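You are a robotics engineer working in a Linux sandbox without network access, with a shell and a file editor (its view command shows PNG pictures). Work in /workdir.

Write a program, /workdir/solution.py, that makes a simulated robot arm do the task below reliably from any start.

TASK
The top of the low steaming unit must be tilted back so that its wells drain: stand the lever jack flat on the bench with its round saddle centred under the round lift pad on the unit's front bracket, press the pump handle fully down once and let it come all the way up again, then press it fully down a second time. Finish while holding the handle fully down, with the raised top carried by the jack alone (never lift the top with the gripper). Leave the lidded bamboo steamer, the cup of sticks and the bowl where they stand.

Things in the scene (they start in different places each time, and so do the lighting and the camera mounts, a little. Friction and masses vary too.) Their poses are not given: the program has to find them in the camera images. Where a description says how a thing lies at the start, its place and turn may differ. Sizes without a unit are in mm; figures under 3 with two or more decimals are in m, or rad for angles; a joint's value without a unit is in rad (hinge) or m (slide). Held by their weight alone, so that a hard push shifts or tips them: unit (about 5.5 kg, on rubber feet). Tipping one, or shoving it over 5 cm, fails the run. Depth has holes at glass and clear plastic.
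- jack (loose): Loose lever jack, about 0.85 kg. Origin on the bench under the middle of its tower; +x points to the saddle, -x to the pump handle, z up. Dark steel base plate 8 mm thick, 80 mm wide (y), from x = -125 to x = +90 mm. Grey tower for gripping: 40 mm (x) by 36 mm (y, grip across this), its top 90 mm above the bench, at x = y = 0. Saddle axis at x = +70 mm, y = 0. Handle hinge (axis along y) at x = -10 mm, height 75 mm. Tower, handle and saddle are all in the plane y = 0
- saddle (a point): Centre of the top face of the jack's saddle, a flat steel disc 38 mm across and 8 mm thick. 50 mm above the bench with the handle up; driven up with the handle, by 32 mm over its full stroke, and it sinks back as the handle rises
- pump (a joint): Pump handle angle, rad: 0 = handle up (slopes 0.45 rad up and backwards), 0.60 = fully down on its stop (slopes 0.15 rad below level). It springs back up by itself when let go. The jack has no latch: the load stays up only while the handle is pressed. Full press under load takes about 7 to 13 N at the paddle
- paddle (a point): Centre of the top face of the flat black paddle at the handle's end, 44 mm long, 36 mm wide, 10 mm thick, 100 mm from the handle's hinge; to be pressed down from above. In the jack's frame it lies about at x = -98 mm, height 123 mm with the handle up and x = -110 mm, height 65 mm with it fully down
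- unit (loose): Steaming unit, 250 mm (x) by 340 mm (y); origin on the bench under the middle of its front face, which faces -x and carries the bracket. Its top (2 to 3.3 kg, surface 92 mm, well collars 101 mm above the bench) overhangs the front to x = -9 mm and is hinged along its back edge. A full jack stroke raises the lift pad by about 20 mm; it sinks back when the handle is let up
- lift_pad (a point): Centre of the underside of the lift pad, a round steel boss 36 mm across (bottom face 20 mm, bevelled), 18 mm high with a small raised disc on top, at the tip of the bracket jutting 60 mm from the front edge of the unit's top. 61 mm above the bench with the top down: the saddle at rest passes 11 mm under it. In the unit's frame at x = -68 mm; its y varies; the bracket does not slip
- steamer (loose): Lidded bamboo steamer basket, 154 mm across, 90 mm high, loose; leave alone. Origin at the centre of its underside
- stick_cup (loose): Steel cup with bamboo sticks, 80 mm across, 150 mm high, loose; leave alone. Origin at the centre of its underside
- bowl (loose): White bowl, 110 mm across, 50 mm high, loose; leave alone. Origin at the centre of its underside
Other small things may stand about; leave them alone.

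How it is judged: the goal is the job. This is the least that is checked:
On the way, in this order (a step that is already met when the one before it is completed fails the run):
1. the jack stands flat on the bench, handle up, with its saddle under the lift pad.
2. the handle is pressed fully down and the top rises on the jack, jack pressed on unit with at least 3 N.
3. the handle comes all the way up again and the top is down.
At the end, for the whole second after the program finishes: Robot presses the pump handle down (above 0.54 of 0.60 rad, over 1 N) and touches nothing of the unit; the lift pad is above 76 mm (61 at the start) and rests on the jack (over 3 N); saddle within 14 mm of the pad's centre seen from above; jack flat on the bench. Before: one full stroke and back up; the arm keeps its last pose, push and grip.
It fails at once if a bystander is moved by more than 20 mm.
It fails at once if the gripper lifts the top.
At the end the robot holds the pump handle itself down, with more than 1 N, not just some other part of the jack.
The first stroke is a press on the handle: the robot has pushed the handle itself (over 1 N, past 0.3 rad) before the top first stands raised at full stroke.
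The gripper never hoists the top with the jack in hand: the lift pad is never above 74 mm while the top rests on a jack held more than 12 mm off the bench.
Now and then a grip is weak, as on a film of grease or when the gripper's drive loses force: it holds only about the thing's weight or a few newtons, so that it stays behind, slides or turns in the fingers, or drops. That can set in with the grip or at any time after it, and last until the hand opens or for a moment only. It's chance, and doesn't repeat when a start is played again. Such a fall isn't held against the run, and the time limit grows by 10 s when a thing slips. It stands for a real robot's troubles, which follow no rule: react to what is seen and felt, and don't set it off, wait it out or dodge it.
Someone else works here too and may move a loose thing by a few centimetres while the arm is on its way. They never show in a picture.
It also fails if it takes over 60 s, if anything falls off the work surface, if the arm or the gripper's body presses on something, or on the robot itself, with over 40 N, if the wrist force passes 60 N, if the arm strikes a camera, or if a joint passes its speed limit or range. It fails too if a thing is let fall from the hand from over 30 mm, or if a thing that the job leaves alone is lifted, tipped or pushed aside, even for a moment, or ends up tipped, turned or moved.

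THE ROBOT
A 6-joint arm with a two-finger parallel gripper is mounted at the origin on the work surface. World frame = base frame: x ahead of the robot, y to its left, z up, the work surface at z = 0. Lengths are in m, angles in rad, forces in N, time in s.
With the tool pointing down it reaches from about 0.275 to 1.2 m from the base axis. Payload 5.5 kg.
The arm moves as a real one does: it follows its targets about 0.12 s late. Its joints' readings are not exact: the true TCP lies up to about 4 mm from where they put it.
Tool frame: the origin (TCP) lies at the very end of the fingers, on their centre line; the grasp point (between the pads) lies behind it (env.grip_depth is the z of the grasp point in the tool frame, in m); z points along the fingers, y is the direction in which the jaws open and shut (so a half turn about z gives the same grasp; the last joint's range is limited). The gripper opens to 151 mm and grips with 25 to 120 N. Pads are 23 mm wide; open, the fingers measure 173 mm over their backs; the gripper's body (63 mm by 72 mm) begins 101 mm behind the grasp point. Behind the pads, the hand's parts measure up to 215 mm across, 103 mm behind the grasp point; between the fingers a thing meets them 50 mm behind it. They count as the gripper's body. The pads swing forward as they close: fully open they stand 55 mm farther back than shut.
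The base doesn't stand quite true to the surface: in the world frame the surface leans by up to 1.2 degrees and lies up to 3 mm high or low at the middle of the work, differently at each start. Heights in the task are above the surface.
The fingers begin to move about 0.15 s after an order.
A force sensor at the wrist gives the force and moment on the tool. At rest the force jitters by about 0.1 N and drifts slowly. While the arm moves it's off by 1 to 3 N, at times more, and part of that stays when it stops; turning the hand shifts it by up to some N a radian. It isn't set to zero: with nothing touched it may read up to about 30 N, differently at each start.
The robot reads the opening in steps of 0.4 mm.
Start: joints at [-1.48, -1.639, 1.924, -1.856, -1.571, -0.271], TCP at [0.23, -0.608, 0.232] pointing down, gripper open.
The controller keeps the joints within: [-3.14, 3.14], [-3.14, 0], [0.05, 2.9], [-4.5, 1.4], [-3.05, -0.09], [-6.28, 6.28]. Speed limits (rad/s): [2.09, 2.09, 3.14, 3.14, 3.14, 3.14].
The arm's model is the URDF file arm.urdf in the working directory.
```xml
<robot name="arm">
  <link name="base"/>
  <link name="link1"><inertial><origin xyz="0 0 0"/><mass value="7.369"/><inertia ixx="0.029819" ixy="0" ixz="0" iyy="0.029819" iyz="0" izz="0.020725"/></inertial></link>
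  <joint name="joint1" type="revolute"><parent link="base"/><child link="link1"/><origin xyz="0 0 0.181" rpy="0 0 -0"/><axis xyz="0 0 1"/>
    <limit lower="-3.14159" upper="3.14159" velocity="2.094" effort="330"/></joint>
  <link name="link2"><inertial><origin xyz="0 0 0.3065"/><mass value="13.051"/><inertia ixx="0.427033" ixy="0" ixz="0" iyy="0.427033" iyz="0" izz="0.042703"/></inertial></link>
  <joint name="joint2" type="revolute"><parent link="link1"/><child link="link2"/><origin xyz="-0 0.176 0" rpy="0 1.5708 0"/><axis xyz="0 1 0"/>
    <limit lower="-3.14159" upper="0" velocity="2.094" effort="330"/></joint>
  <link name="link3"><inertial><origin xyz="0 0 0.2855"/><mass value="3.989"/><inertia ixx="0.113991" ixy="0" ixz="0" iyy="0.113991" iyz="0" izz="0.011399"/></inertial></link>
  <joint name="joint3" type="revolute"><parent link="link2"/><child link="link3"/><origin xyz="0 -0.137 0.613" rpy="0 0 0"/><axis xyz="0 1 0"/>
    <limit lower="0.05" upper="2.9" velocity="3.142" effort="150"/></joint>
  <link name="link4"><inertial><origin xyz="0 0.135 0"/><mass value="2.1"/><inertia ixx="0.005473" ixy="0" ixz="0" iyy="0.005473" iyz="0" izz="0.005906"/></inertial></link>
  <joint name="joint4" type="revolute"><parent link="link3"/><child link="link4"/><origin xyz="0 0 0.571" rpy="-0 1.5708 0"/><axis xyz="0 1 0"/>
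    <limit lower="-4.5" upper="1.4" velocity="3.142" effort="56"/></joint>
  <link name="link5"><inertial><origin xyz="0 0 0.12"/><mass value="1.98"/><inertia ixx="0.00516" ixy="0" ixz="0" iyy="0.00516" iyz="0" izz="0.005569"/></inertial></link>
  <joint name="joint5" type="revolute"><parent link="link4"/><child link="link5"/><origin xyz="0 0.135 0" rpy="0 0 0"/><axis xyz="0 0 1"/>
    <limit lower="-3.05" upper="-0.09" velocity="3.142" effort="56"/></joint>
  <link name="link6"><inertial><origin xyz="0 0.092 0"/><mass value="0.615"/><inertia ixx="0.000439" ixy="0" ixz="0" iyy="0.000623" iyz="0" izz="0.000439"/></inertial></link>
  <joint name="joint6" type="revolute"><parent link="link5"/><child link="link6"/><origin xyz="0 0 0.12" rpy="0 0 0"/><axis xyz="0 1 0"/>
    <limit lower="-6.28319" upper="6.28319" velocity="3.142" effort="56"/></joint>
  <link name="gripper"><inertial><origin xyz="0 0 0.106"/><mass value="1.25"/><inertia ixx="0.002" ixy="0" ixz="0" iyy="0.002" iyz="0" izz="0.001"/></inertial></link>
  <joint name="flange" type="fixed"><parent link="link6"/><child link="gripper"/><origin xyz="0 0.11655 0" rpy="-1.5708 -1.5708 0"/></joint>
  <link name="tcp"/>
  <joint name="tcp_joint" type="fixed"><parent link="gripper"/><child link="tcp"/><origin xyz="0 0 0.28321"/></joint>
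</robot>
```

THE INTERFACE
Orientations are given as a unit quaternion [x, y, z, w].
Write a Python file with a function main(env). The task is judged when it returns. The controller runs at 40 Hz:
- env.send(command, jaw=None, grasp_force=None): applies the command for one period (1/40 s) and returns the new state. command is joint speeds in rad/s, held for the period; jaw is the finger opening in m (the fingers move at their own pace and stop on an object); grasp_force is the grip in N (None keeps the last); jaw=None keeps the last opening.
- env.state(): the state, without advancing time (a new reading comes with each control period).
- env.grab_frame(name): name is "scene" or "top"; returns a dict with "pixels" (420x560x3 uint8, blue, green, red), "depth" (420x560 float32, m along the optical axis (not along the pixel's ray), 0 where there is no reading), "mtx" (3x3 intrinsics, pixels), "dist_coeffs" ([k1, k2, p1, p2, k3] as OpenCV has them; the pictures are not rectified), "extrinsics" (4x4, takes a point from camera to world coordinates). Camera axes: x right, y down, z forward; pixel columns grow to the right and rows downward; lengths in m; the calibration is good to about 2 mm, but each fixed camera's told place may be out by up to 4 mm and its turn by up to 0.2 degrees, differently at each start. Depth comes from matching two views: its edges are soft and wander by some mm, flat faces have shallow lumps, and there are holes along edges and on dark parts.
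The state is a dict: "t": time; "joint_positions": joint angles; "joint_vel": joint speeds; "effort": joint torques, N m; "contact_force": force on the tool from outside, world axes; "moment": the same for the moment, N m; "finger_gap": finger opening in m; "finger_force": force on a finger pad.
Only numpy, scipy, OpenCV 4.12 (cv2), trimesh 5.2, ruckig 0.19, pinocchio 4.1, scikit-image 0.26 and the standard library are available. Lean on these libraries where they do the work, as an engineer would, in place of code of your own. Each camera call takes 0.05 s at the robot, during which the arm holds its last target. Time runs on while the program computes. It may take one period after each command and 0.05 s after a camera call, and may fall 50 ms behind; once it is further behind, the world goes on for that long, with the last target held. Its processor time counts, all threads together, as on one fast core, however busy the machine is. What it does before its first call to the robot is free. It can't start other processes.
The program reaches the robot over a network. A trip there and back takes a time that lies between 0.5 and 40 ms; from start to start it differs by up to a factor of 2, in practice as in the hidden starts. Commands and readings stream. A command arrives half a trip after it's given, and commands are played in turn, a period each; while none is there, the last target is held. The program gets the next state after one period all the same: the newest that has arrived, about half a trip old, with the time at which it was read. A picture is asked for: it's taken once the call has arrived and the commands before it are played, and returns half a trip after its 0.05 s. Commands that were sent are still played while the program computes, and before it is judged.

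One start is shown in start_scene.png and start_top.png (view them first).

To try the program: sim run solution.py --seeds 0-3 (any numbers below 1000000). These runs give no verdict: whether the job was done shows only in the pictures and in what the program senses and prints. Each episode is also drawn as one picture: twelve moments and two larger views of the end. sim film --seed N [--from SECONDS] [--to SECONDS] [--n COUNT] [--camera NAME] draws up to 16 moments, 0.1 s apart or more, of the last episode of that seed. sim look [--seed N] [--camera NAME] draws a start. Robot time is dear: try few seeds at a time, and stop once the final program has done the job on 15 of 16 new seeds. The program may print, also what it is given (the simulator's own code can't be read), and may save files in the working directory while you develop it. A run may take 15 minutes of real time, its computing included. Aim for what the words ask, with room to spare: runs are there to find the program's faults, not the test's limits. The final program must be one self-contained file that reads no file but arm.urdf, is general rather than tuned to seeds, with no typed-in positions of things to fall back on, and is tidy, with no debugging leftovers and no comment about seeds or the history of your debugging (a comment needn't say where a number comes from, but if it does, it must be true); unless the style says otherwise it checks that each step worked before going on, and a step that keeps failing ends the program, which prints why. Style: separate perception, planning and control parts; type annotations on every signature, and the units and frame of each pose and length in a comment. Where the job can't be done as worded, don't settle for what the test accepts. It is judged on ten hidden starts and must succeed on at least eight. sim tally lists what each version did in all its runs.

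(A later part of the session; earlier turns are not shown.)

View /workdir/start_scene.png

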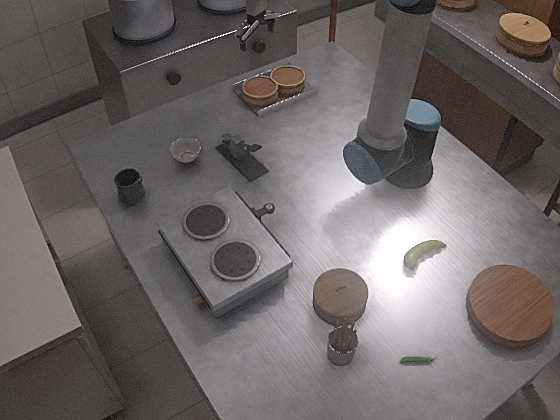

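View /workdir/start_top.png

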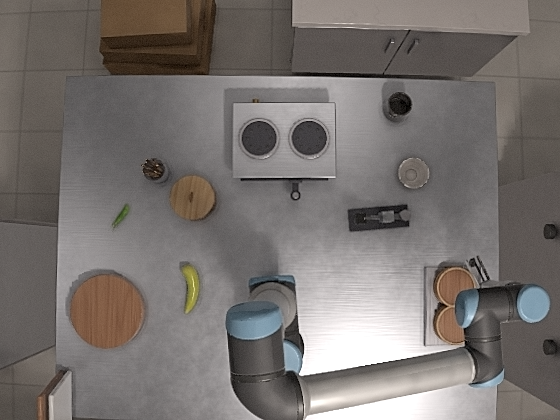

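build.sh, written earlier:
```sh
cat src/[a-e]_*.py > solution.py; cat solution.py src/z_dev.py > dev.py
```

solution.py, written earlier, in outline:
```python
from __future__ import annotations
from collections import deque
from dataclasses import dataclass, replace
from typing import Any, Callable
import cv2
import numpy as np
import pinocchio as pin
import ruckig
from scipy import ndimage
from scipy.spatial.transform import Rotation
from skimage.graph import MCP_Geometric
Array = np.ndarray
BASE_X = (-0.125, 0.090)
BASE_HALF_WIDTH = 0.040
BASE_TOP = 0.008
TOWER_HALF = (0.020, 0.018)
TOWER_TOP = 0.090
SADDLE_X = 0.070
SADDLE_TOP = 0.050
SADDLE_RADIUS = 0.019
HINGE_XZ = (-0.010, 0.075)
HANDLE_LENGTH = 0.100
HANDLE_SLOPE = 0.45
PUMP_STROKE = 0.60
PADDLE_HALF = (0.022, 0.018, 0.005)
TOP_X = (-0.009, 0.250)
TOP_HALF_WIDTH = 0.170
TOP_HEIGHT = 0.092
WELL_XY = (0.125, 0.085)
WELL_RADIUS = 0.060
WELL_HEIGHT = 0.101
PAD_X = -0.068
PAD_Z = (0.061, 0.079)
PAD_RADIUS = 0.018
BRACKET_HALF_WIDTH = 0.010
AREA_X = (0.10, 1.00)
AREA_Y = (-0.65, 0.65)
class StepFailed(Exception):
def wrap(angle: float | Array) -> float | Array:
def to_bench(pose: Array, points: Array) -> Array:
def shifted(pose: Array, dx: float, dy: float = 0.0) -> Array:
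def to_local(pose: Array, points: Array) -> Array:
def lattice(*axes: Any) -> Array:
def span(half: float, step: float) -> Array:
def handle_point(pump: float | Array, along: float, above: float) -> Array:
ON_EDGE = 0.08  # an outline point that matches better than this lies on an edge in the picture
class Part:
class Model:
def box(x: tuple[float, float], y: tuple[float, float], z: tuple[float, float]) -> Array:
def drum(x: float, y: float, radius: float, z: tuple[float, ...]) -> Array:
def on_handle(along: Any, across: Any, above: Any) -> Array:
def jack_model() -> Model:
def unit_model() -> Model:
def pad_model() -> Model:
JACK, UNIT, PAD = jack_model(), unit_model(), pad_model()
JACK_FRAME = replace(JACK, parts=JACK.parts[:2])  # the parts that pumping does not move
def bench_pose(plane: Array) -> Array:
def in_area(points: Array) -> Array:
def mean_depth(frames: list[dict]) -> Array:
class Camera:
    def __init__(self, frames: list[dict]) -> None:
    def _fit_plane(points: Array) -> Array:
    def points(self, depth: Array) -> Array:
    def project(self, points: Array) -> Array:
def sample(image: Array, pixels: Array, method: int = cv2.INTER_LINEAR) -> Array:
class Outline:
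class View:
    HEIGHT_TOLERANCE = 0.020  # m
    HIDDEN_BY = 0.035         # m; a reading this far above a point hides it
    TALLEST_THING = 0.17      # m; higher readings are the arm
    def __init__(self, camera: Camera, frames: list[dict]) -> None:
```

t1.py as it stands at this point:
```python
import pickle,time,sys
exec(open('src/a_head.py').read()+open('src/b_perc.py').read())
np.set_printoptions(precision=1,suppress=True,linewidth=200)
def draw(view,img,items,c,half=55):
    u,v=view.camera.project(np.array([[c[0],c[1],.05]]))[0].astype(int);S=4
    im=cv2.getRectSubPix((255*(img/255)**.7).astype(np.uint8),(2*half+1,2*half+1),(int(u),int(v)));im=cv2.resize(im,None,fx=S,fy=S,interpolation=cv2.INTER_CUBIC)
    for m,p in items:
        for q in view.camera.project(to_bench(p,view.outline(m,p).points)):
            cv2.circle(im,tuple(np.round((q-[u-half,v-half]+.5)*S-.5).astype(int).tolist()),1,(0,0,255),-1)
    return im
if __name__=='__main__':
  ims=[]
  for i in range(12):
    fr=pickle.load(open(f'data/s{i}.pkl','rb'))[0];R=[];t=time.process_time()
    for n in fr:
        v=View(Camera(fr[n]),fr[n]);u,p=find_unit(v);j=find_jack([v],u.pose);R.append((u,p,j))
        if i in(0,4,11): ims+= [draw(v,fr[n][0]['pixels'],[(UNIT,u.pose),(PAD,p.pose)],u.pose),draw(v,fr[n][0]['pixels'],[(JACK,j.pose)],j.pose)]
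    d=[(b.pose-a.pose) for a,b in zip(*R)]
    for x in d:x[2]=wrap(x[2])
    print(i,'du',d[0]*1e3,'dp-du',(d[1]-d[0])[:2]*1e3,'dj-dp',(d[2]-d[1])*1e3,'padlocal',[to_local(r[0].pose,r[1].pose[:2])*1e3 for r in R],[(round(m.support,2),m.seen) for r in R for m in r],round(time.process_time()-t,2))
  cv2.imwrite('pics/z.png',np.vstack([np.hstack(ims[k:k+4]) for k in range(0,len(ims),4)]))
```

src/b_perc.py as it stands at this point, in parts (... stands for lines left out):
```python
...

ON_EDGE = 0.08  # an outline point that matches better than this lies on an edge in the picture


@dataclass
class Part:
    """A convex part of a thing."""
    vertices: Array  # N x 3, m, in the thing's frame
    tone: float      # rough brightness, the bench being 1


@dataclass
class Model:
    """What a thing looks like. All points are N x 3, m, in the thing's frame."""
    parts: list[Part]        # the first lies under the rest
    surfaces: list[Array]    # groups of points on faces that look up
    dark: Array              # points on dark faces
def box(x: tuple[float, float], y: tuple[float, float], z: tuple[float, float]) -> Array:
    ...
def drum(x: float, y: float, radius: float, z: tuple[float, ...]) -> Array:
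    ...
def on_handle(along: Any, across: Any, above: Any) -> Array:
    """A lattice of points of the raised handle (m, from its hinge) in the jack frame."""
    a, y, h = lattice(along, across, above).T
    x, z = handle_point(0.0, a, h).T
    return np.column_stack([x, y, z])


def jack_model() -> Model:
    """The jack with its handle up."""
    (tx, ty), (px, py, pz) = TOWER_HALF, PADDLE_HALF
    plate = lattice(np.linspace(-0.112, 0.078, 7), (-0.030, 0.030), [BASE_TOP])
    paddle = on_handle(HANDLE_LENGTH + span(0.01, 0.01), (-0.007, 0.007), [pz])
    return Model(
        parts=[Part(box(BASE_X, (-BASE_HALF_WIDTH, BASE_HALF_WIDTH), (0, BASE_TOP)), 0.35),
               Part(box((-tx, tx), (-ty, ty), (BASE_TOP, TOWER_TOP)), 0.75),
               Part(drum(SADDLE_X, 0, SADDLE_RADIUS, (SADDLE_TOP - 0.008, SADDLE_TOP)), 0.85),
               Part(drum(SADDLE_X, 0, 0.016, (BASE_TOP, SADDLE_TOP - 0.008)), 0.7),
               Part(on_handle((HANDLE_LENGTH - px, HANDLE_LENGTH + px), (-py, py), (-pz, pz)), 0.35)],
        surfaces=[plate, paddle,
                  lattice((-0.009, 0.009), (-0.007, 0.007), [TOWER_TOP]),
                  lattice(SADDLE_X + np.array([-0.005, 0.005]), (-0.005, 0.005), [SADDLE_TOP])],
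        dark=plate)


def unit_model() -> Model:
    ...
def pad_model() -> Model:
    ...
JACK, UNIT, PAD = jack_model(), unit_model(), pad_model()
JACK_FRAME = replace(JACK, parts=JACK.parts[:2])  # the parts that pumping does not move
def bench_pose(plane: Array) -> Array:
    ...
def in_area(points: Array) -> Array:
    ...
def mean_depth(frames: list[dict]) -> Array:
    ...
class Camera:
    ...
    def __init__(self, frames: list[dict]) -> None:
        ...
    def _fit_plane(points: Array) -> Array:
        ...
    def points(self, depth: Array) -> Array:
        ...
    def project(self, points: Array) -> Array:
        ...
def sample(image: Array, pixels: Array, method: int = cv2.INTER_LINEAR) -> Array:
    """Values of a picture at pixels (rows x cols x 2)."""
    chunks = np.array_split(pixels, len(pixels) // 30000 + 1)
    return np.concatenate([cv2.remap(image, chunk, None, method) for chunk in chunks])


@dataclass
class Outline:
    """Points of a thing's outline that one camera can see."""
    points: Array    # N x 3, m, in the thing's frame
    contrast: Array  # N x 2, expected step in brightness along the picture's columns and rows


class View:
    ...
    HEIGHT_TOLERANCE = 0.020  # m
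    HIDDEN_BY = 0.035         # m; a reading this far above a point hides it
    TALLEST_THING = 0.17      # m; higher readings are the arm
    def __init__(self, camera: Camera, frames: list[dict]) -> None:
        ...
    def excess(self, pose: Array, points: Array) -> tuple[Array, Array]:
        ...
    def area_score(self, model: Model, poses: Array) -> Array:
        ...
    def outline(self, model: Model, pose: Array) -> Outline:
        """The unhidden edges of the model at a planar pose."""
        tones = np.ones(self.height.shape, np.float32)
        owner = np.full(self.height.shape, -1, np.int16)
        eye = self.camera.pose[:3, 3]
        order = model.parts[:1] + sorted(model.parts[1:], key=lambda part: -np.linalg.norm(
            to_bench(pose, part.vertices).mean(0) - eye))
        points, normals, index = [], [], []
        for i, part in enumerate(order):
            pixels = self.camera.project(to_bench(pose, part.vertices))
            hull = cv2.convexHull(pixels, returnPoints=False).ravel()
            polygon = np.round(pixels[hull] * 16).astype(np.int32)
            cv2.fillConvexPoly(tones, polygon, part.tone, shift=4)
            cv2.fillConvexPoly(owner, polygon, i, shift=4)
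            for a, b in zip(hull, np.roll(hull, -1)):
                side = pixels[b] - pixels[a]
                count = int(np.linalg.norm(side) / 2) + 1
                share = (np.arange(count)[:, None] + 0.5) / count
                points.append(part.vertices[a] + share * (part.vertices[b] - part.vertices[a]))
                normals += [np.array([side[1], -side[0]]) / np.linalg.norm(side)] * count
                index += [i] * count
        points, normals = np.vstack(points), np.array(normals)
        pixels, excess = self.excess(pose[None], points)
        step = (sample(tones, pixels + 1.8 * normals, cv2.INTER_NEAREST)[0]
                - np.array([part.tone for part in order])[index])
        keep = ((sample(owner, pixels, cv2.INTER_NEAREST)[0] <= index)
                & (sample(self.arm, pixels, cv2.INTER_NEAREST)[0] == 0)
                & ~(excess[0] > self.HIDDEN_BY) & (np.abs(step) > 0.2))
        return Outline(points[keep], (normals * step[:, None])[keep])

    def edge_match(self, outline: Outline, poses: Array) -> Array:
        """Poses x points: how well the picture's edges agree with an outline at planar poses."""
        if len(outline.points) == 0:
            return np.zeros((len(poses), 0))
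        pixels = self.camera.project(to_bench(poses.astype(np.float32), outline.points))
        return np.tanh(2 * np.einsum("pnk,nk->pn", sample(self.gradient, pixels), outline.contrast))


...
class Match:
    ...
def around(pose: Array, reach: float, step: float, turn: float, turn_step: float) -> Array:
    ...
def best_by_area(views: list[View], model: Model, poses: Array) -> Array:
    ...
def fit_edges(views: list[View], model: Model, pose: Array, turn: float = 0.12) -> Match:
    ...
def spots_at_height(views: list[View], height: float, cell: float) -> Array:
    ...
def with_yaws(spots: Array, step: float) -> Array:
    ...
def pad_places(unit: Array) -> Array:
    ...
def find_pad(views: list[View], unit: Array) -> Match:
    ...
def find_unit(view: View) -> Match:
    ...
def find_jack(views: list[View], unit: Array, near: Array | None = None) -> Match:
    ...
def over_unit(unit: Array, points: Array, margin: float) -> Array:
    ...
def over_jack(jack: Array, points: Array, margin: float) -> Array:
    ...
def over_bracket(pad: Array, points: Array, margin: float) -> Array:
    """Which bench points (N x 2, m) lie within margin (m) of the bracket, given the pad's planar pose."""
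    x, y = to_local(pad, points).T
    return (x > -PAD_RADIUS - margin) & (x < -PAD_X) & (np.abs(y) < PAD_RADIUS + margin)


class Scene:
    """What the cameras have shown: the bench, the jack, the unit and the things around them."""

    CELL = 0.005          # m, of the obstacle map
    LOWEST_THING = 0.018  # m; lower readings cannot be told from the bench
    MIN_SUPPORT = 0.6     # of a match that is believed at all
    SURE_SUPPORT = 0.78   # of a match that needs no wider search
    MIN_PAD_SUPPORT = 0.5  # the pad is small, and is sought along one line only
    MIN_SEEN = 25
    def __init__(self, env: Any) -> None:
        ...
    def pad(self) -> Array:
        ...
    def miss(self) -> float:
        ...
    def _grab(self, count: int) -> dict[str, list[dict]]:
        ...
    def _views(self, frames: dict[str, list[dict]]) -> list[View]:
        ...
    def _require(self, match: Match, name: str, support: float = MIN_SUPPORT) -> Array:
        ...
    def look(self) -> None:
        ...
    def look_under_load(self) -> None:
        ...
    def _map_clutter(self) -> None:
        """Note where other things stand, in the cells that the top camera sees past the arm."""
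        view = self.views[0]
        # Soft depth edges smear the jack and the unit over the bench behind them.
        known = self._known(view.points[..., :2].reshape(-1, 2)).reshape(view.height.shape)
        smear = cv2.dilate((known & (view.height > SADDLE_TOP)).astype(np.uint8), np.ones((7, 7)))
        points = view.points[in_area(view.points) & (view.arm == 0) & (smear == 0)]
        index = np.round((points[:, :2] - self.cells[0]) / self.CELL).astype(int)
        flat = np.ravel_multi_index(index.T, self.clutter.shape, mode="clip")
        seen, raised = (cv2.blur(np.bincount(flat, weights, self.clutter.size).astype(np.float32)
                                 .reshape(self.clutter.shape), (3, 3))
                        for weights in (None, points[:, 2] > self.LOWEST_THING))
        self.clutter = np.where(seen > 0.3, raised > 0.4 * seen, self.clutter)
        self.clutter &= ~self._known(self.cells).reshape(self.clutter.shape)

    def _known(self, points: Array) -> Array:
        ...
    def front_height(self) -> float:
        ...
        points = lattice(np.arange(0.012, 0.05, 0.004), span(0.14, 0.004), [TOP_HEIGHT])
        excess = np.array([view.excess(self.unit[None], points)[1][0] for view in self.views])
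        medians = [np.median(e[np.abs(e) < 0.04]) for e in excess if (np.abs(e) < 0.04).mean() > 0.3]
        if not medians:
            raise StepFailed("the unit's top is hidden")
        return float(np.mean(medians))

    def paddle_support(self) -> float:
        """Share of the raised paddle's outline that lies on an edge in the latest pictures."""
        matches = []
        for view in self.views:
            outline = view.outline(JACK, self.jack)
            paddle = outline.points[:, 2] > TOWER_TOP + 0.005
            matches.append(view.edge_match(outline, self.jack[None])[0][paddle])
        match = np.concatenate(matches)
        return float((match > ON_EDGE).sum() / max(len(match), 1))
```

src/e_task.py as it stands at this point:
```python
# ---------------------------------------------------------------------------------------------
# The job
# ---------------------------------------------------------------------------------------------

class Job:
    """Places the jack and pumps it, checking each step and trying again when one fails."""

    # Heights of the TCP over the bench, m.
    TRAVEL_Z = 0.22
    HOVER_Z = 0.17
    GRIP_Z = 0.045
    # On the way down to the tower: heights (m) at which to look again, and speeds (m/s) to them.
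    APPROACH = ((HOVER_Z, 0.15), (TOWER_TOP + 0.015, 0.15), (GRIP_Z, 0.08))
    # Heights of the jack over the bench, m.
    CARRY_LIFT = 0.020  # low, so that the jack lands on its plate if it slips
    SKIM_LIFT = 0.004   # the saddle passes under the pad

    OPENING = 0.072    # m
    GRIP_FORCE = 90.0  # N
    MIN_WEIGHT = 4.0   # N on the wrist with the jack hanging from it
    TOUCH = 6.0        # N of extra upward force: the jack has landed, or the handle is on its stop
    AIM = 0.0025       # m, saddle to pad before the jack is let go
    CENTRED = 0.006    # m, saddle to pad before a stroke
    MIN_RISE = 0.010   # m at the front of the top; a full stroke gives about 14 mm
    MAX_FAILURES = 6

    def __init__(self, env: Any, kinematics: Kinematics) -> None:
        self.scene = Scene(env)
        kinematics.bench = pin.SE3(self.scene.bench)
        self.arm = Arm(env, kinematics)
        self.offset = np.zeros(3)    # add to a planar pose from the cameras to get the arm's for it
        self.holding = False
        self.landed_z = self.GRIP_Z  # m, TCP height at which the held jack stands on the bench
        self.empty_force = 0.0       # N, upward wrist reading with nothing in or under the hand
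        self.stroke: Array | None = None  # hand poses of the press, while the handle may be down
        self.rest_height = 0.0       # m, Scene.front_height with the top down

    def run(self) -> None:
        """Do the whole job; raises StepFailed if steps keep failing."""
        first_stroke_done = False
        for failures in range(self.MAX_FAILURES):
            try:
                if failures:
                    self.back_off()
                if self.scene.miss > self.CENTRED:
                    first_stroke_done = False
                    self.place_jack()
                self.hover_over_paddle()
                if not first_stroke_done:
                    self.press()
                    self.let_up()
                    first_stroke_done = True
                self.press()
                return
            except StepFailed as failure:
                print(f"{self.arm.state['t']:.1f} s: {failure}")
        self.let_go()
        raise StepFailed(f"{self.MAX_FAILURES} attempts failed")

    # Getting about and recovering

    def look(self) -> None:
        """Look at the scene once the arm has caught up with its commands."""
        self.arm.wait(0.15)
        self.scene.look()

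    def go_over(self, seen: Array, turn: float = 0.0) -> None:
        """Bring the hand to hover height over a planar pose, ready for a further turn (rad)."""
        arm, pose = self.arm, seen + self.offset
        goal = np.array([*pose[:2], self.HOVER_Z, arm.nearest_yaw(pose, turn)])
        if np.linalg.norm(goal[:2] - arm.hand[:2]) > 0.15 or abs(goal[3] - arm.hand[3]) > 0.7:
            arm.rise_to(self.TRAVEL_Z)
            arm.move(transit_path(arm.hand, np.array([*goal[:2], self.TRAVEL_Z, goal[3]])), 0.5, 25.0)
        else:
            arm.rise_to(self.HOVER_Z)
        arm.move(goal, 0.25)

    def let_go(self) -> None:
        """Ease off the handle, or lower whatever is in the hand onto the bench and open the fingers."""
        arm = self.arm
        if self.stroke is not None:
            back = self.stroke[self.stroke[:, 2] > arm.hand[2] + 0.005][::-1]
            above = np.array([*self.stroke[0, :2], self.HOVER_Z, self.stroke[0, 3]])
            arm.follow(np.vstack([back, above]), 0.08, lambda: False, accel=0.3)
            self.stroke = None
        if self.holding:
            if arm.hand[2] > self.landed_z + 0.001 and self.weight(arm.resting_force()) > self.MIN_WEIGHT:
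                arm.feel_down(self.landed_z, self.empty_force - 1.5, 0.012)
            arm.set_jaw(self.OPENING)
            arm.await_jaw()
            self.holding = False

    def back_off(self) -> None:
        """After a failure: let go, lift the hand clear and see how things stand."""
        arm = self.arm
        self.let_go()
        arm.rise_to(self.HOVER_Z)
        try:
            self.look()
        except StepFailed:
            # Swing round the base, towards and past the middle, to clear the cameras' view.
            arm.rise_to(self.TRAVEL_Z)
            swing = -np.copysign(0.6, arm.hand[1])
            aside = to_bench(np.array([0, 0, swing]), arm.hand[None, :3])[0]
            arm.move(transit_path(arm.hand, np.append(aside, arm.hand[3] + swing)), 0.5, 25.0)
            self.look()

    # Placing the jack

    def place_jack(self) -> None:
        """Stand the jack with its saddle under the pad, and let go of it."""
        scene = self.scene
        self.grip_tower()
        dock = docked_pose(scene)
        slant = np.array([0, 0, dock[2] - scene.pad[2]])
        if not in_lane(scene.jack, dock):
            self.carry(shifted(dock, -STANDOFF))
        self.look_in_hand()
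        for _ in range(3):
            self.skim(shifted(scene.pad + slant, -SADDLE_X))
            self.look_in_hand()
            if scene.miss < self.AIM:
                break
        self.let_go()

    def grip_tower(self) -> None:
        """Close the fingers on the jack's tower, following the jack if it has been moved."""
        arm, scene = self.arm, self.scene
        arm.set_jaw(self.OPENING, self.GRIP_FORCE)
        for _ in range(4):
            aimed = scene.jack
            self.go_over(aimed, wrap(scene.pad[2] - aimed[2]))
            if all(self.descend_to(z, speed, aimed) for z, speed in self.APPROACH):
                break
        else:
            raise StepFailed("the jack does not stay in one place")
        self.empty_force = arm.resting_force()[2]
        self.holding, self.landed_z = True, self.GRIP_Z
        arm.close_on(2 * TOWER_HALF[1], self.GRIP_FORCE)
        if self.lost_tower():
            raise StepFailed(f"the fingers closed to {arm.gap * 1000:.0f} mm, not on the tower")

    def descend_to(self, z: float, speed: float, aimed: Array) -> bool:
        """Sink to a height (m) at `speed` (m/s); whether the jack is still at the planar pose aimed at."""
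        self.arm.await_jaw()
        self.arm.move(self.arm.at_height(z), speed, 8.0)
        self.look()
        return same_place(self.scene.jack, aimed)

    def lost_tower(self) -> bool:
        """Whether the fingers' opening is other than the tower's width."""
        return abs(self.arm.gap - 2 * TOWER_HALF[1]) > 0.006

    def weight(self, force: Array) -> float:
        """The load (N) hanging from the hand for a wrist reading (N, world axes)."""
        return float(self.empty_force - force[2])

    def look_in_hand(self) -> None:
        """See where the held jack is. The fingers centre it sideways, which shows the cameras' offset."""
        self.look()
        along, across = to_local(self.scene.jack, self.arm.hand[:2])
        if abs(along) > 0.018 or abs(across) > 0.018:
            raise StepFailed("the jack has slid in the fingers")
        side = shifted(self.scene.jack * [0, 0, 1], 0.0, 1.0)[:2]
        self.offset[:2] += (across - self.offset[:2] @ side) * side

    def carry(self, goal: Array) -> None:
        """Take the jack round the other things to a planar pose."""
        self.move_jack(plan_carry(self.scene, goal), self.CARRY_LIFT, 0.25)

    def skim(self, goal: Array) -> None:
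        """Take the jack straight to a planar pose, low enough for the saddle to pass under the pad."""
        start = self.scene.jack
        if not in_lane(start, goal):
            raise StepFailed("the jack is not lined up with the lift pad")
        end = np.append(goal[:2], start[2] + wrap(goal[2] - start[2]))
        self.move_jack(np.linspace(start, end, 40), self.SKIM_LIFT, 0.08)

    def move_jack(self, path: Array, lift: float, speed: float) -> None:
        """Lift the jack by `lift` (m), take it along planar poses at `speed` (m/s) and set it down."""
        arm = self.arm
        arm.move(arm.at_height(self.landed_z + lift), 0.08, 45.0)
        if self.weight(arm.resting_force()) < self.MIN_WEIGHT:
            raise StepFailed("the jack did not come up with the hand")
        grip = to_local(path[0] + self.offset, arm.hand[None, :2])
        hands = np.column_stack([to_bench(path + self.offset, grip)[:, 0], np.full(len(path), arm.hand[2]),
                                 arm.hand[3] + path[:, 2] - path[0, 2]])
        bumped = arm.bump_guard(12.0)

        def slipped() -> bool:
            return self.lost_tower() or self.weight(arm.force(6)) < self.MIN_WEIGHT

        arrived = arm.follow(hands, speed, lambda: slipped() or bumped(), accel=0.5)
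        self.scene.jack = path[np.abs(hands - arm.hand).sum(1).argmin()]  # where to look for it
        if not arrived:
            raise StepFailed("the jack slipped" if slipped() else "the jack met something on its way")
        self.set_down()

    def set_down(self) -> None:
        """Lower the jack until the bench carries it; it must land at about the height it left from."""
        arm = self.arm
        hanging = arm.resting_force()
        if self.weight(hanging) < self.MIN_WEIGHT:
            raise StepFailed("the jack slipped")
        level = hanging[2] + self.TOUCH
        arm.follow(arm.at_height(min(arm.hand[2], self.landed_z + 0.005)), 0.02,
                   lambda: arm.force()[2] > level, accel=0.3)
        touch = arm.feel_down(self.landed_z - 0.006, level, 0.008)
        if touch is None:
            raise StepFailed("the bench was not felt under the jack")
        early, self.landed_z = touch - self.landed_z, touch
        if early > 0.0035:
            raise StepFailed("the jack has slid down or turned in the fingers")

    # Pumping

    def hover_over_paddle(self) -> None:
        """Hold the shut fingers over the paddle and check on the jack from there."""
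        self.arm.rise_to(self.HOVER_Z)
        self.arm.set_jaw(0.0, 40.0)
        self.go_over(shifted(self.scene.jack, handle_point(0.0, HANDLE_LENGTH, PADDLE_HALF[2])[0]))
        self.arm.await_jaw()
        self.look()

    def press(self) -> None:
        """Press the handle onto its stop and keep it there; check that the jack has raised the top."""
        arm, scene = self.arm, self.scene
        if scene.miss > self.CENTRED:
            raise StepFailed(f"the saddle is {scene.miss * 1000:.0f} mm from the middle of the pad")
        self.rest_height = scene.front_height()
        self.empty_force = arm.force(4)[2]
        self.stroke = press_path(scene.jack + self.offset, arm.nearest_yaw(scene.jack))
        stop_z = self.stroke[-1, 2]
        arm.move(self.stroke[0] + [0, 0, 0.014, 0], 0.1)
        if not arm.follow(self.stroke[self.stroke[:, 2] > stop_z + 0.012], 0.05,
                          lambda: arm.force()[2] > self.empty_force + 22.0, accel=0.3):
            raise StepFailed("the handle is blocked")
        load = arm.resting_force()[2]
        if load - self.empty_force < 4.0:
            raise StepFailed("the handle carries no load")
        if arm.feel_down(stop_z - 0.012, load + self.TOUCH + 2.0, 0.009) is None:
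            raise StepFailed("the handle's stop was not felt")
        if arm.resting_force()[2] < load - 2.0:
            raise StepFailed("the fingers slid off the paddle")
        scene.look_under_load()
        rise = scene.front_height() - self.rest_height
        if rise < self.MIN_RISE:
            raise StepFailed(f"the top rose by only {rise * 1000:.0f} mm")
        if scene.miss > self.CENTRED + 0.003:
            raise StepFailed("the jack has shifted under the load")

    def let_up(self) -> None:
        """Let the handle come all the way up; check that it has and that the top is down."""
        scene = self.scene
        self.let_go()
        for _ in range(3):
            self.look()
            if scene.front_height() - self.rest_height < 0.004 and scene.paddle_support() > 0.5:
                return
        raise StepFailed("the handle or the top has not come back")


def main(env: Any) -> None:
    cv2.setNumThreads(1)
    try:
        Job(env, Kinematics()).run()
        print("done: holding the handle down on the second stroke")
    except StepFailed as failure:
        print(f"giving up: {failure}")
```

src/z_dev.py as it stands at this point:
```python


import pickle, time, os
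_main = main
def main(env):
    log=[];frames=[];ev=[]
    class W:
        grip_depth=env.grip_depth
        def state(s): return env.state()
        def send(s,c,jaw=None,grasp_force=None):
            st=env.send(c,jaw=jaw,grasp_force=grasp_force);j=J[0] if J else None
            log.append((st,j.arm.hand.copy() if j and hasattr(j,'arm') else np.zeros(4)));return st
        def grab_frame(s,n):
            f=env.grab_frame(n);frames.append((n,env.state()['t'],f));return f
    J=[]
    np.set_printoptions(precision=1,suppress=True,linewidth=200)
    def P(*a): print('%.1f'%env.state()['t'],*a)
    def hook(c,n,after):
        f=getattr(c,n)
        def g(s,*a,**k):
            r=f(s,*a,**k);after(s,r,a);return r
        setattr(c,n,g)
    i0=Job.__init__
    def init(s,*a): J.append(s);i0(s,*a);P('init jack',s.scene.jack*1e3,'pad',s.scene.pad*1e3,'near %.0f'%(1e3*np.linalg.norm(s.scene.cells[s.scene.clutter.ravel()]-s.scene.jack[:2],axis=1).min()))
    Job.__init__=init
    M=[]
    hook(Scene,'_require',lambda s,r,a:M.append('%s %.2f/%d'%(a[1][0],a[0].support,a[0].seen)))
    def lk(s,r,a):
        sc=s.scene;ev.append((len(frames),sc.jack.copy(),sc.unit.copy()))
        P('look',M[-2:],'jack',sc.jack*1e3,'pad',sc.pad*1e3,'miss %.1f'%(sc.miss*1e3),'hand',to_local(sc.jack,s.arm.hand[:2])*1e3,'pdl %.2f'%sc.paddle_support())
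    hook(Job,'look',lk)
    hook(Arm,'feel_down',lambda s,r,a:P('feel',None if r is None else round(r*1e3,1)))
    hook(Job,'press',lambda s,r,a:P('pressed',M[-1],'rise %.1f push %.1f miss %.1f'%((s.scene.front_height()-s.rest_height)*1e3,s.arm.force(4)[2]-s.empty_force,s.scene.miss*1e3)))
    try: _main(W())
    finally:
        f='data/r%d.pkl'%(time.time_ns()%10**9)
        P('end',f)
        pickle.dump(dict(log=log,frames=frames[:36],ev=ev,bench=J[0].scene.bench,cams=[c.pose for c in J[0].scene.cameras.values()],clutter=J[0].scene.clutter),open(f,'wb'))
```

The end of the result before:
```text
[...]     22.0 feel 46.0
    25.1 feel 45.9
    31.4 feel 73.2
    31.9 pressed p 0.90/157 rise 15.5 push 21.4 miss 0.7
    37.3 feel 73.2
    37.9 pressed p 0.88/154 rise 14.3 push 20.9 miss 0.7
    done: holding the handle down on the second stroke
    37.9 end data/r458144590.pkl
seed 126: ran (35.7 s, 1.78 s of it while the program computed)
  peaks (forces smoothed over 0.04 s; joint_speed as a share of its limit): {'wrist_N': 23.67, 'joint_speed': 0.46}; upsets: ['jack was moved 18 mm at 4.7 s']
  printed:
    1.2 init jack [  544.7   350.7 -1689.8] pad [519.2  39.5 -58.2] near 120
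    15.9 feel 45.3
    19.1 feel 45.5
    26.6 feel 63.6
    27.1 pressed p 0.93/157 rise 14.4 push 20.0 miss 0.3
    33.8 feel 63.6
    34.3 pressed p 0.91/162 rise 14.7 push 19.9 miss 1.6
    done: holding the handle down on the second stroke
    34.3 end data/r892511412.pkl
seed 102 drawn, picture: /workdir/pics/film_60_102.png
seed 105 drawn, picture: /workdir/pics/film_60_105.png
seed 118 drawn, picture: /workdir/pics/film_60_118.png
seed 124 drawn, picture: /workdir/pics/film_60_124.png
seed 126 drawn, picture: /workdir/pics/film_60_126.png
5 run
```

```bash
cd /workdir; ls -la data/r*; cat > t7.py <<'E'
import pickle,sys
from solution import *
class Env:
    def __init__(s,fr):s.fr=fr;s.k=0
    def grab_frame(s,n):
        m,t,f=s.fr[s.k];assert m==n;s.k+=1;return f
D=pickle.load(open(sys.argv[1],'rb'));env=Env(D['frames']);sc=Scene(env);ims=[]
for i in range(4):
    if i: sc.look()
    fs=FreeSpace(sc,True);im=cv2.resize(np.dstack([(fs.distance>0).astype(np.uint8)*255]*3),None,fx=3,fy=3,interpolation=0)
    r=to_bench(sc.jack,np.array([[-.125,-.04],[.09,-.04],[.11,0],[.09,.04],[-.125,.04]]))
    cv2.polylines(im,[((r-sc.cells[0])/.005*3)[:,::-1].astype(np.int32)],True,(0,0,255));ims.append(im[::-1,::-1])
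    try: plan_carry(sc,shifted(docked_pose(sc),-STANDOFF));print('ok')
    except StepFailed as e:print(e)
cv2.imwrite('pics/z.png',np.vstack([np.hstack(ims[:2]),np.hstack(ims[2:])]))
E
python3 t7.py data/r458144590.pkl
```

View /workdir/pics/z.png

View /workdir/pics/film_60_102.png

```text
-rw-r--r-- 1 agent agent 59916499 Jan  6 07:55 data/r458144590.pkl
-rw-r--r-- 1 agent agent 59829631 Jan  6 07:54 data/r624276059.pkl
-rw-r--r-- 1 agent agent 59873128 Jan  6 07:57 data/r892511412.pkl
-rw-r--r-- 1 agent agent 59849563 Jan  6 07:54 data/r945829554.pkl
ok
ok
no clear way for the jack to the lift pad
no clear way for the jack to the lift pad
```

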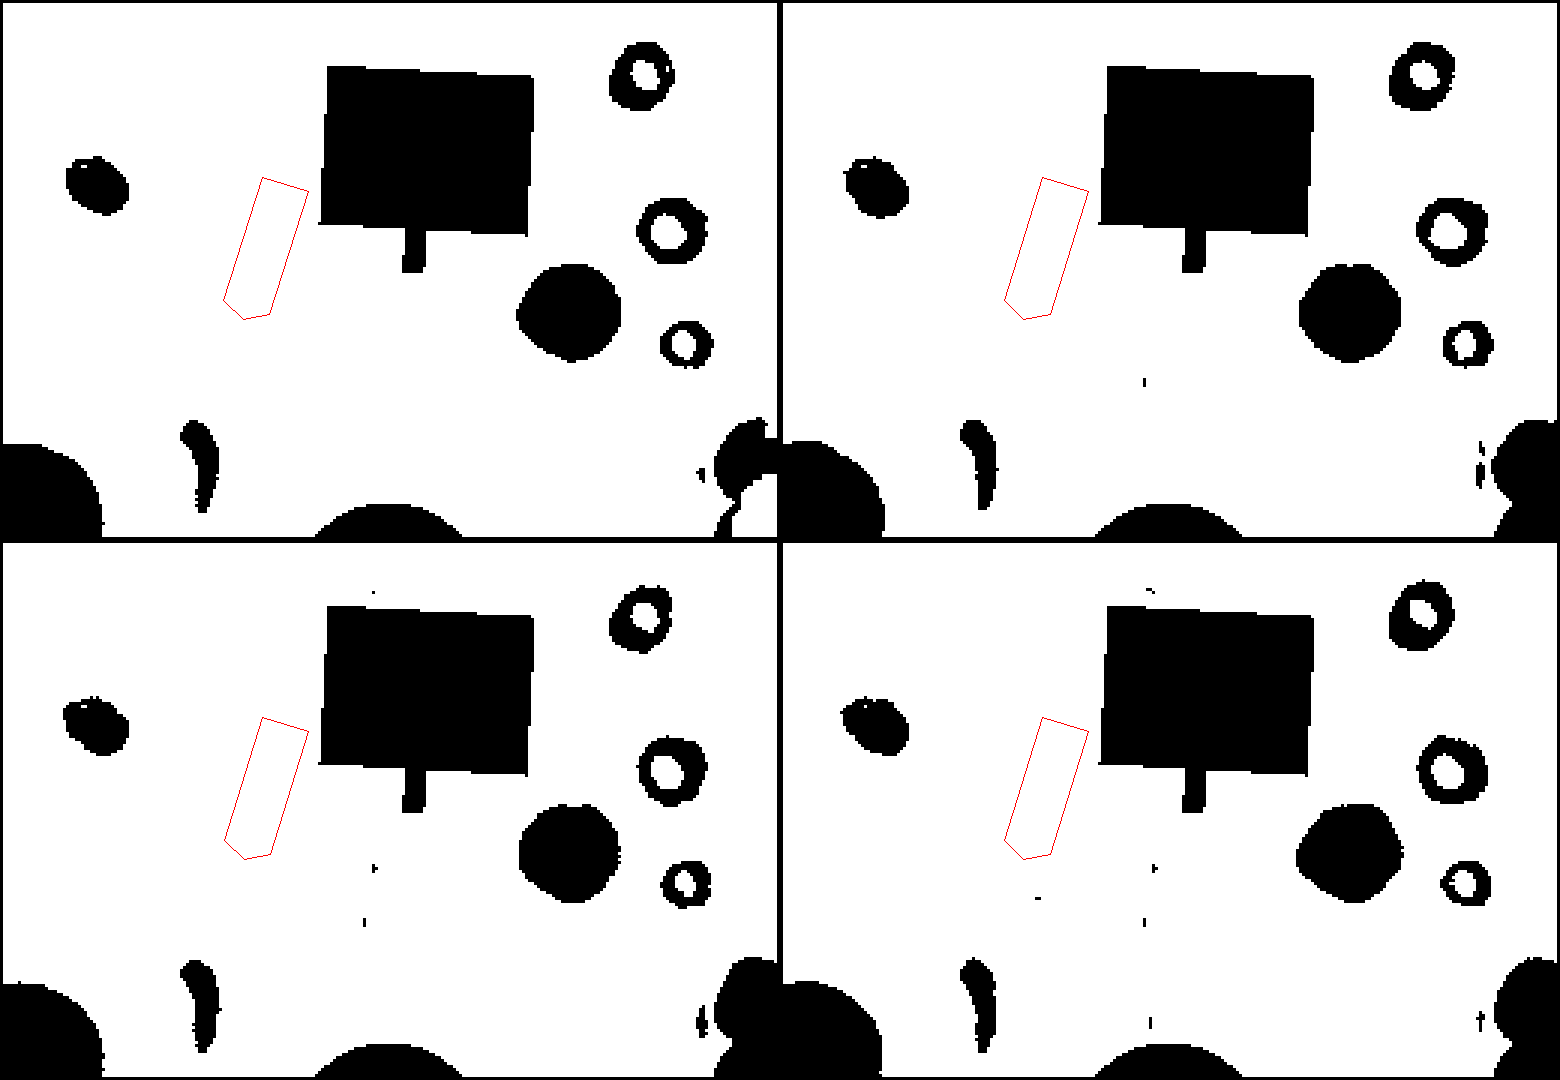

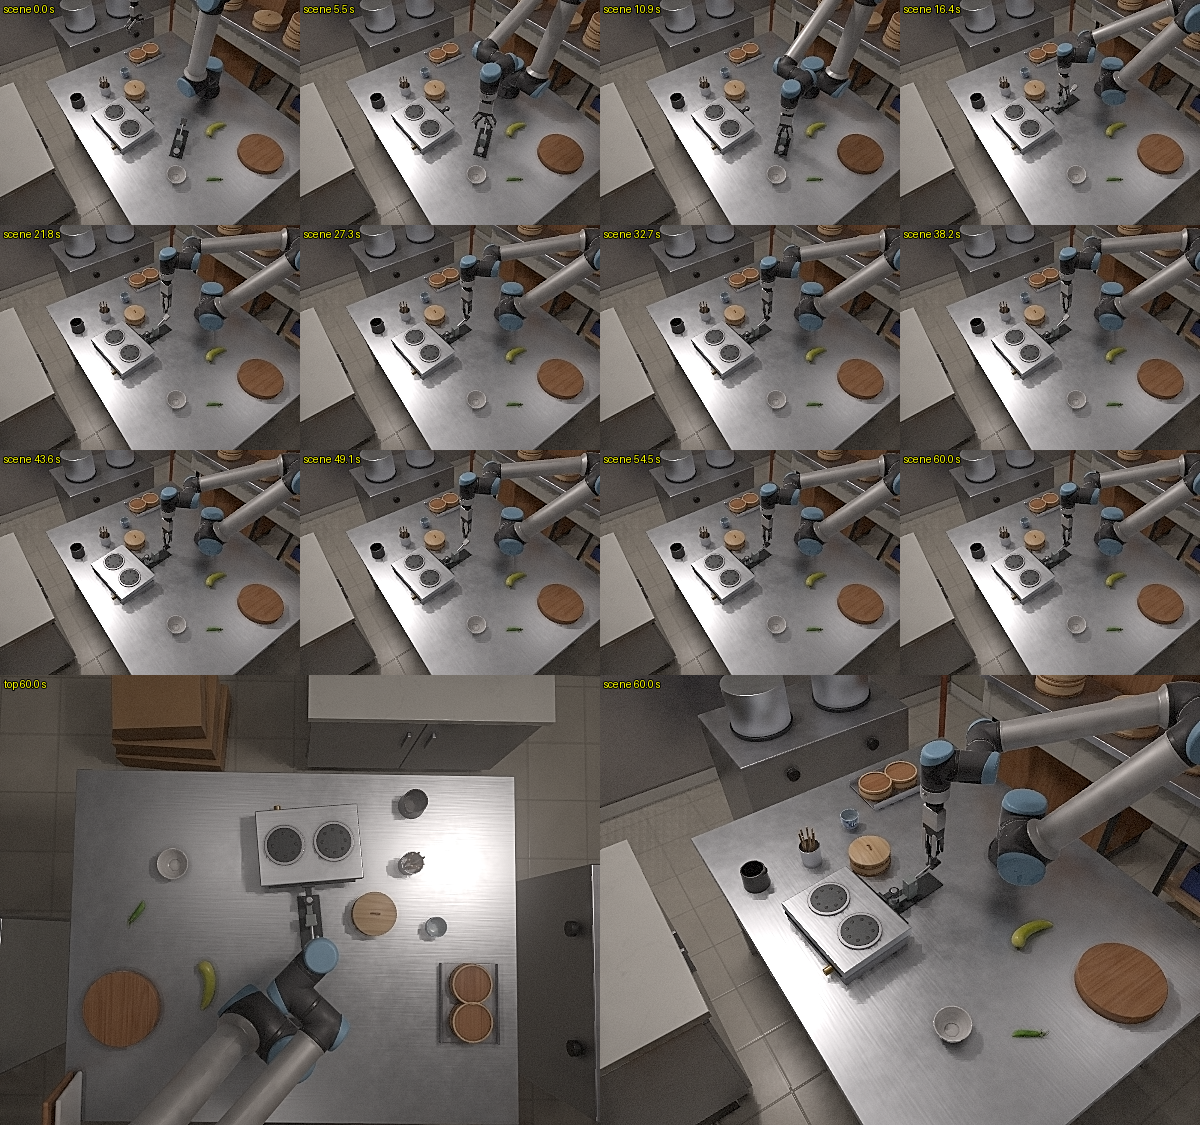

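```bash
cd /workdir; python3 - <<'E'
p='src/b_perc.py';s=open(p).read()
s=s.replace('''    vertices: Array  # N x 3, m, in the thing's frame
    tone: float      # rough brightness, the bench being 1
''','''    vertices: Array       # N x 3, m, in the thing's frame
    tone: float           # rough brightness, the bench being 1
    glints: bool = False  # may mirror a lamp and look brighter than the bench instead
''')
s=s.replace("Part(on_handle((HANDLE_LENGTH - px, HANDLE_LENGTH + px), (-py, py), (-pz, pz)), 0.35)]","Part(on_handle(HANDLE_LENGTH + np.array([-px, px]), (-py, py), (-pz, pz)), 0.35, True)]")
s=s.replace('''    paddle = on_handle(HANDLE_LENGTH + span(0.01, 0.01), (-0.007, 0.007), [pz])
''','').replace("surfaces=[plate, paddle,","surfaces=[plate, PADDLE_FACE,")
s=s.replace('''def jack_model()''','''PADDLE_FACE = on_handle(HANDLE_LENGTH + span(0.01, 0.01), span(0.007, 0.007), [PADDLE_HALF[2]])


def jack_model()''')
s=s.replace('''columns and rows
''','''columns and rows
    glints: Array    # N, whether the step may have the other sign
''')
s=s.replace("        return Outline(points[keep], (normals * step[:, None])[keep])","""        glints = np.array([part.glints for part in order])[index]
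        return Outline(points[keep], (normals * step[:, None])[keep], glints[keep])""")
s=s.replace('''        return np.tanh(2 * np.einsum("pnk,nk->pn", sample(self.gradient, pixels), outline.contrast))''','''        match = np.tanh(2 * np.einsum("pnk,nk->pn", sample(self.gradient, pixels), outline.contrast))
        return np.where(outline.glints, np.abs(match), match)''')
s=s.replace('''        self.clutter = np.where(seen > 0.3, raised > 0.4 * seen, self.clutter)
        self.clutter &= ~self._known(self.cells).reshape(self.clutter.shape)
''','''        clutter = np.where(seen > 0.5, raised > 0.4 * seen, self.clutter)
        clutter &= ~self._known(self.cells).reshape(clutter.shape)
        blobs = ndimage.label(clutter, np.ones((3, 3)))[0]
        self.clutter = clutter & (np.bincount(blobs.ravel())[blobs] >= self.SMALLEST_THING)
''')
s=s.replace("    MIN_SUPPORT = 0.6 ","    SMALLEST_THING = 12   # cells; smaller specks are noise in the depth\n    MIN_SUPPORT = 0.6 ")
a=s.index("    def paddle_support")
s=s[:a]+'''    def handle_is_up(self) -> bool:
        """Whether the latest pictures show the paddle in its raised place, by its edges or its depth."""
        edges, heights = [], []
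        for view in self.views:
            outline = view.outline(JACK, self.jack)
            edges += list(view.edge_match(outline, self.jack[None])[0][outline.glints] > ON_EDGE)
            excess = view.excess(self.jack[None], PADDLE_FACE)[1][0]
            heights += list(excess[excess < view.HIDDEN_BY] > -0.015)
        return any(len(votes) > 3 and np.mean(votes) > 0.65 for votes in (edges, heights))


'''
open(p,'w').write(s)
p='src/e_task.py';s=open(p).read()
s=s.replace("scene.paddle_support() > 0.5","scene.handle_is_up()").replace("self.rest_height < 0.004","self.rest_height < 0.005")
s=s.replace('''        stop_z = self.stroke[-1, 2]
''','''        # Creep for the last stretch: a long one until the stop's height has been felt.
        stop_z, creep = (self.stroke[-1, 2], 0.016) if self.stop_z is None else (self.stop_z, 0.006)
''').replace("stop_z + 0.012], 0.05","stop_z + creep], 0.05")
s=s.replace('''        if arm.feel_down(stop_z - 0.012, load + self.TOUCH + 2.0, 0.009) is None:
''','''        self.stop_z = arm.feel_down(stop_z - 0.012, load + self.TOUCH + 2.0, 0.009)
        if self.stop_z is None:
''')
s=s.replace('''        self.rest_height = 0.0 ''','''        self.stop_z: float | None = None  # m, TCP height at which the handle's stop was felt
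        self.rest_height = 0.0 ''')
s=s.replace('''        arm = self.arm
        self.let_go()
        arm.rise_to(self.HOVER_Z)
''','''        arm = self.arm
        self.let_go()
        self.stop_z = None
        arm.rise_to(self.HOVER_Z)
''')
open(p,'w').write(s)
p='src/z_dev.py';s=open(p).read()
s=s.replace("'pdl %.2f'%sc.paddle_support()","'up',sc.handle_is_up()")
s=s.replace("frames=frames[:36]","frames=frames[:20]+frames[-16:]")
open(p,'w').write(s)
E
sh build.sh; python3 t7.py data/r458144590.pkl; sim run dev.py --seeds 102,124 | cut -c1-210
```

```text
ok
ok
ok
ok
seed 102: ran (33.81 s, 1.77 s of it while the program computed)
  peaks (forces smoothed over 0.04 s; joint_speed as a share of its limit): {'wrist_N': 24.17, 'joint_speed': 0.38}; upsets: ['jack was moved 26 mm at 3.6 s']
  printed:
    1.2 init jack [482.  271.3 676.6] pad [508.5 -45.5  95.4] near 180
    5.2 look ['u 1.00/284', 'j 0.98/164'] jack [457.7 279.  677.3] pad [508.5 -45.5  95.4] miss 368.4 hand [ 14.2 -21.2] up False
    6.2 look ['u 1.00/284', 'j 0.98/179'] jack [457.7 279.  675.9] pad [508.5 -45.5  95.4] miss 368.3 hand [0. 0.] up True
    7.5 look ['u 1.00/284', 'j 0.97/158'] jack [457.3 279.  671.6] pad [508.5 -45.5  95.4] miss 368.1 hand [ 0.3 -0.2] up False
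    8.9 look ['u 1.00/284', 'j 0.94/137'] jack [457.3 278.9 674.8] pad [508.5 -45.5  95.4] miss 368.2 hand [ 0.4 -0.2] up False
    14.9 feel 46.6
    15.5 look ['u 1.00/284', 'j 0.92/193'] jack [364.7 -54.5  97.7] pad [508.5 -45.5  95.4] miss 74.2 hand [-0.6 -4.9] up True
    18.1 feel 46.7
    18.7 look ['u 1.00/284', 'j 0.86/153'] jack [438.7 -51.9  93.3] pad [508.5 -45.5  95.4] miss 0.1 hand [-0.5 -5.1] up True
    21.3 look ['u 1.00/284', 'j 0.85/235'] jack [437.1 -51.6  97.2] pad [508.5 -45.5  95.4] miss 1.9 hand [-96.2  -5.3] up True
    25.6 feel 67.4
    26.2 pressed p 0.94/161 rise 13.8 push 19.8 miss 0.6
    28.4 look ['u 1.00/284', 'j 0.85/232'] jack [438.1 -51.9  97.9] pad [508.5 -45.5  95.4] miss 0.9 hand [-98.8  -4.7] up True
    31.9 feel 67.4
    32.4 pressed p 0.96/158 rise 14.9 push 20.8 miss 1.2
    done: holding the handle down on the second stroke
    32.4 end data/r326690892.pkl
seed 124: ran (40.86 s, 2.54 s of it while the program computed)
  peaks (forces smoothed over 0.04 s; joint_speed as a share of its limit): {'wrist_N': 24.23, 'joint_speed': 0.37}
  printed:
    1.1 init jack [ 573.   212.  2839.1] pad [559.2 -42.3 -55. ] near 241
    4.9 look ['u 1.00/285', 'j 0.88/198'] jack [ 573.   211.3 2845.5] pad [559.2 -42.3 -55. ] miss 279.1 hand [ 0.2 -0.6] up True
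    6.2 look ['u 1.00/285', 'j 0.88/192'] jack [ 573.   211.  2846.2] pad [559.2 -42.3 -55. ] miss 278.7 hand [ 0.3 -1. ] up True
    7.7 look ['u 1.00/285', 'j 0.90/187'] jack [ 573.3  211.3 2843.3] pad [559.2 -42.3 -55. ] miss 279.2 hand [ 0.5 -0.5] up True
    9.9 s: the jack did not come up with the hand
    11.9 look ['u 1.00/285', 'j 0.90/196'] jack [ 575.2  218.5 2845.8] pad [559.2 -42.3 -55. ] miss 285.7 hand [0.2 6.8] up True
    12.8 look ['u 1.00/285', 'j 0.90/198'] jack [ 575.2  218.2 2851.2] pad [559.2 -42.3 -55. ] miss 285.1 hand [ 0.1 -0.3] up True
    14.1 look ['u 1.00/285', 'j 0.91/197'] jack [ 575.2  218.2 2850.5] pad [559.2 -42.3 -55. ] miss 285.1 hand [ 0.1 -0.3] up True
    15.6 look ['u 1.00/285', 'j 0.91/191'] jack [ 575.2  218.2 2849.9] pad [559.2 -42.3 -55. ] miss 285.2 hand [ 0.1 -0.3] up True
    23.1 feel 46.0
    23.7 look ['u 1.00/285', 'j 0.89/190'] jack [425.3 -28.9 -62.5] pad [559.2 -42.3 -55. ] miss 64.7 hand [-10.4  -6.4] up True
    26.2 feel 46.0
    26.8 look ['u 1.00/285', 'j 0.80/162'] jack [490.3 -38.7 -59.2] pad [559.2 -42.3 -55. ] miss 1.2 hand [-11.4  -6.2] up True
    29.2 look ['u 1.00/285', 'j 0.83/228'] jack [488.  -38.4 -59.9] pad [559.2 -42.3 -55. ] miss 1.4 hand [-95.5  -6.4] up True
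    33.0 feel 73.2
    33.5 pressed p 0.91/158 rise 14.3 push 20.9 miss 0.8
    35.6 look ['u 1.00/285', 'j 0.83/229'] jack [488.6 -38.4 -57.4] pad [559.2 -42.3 -55. ] miss 0.7 hand [-98.6  -6. ] up True
    38.9 feel 73.3
    39.5 pressed p 0.90/159 rise 15.2 push 21.3 miss 0.5
    done: holding the handle down on the second stroke
    39.5 end data/r313815429.pkl
seed 102 drawn, picture: /workdir/pics/film_62_102.png
seed 124 drawn, picture: /workdir/pics/film_62_124.png
2 run
```

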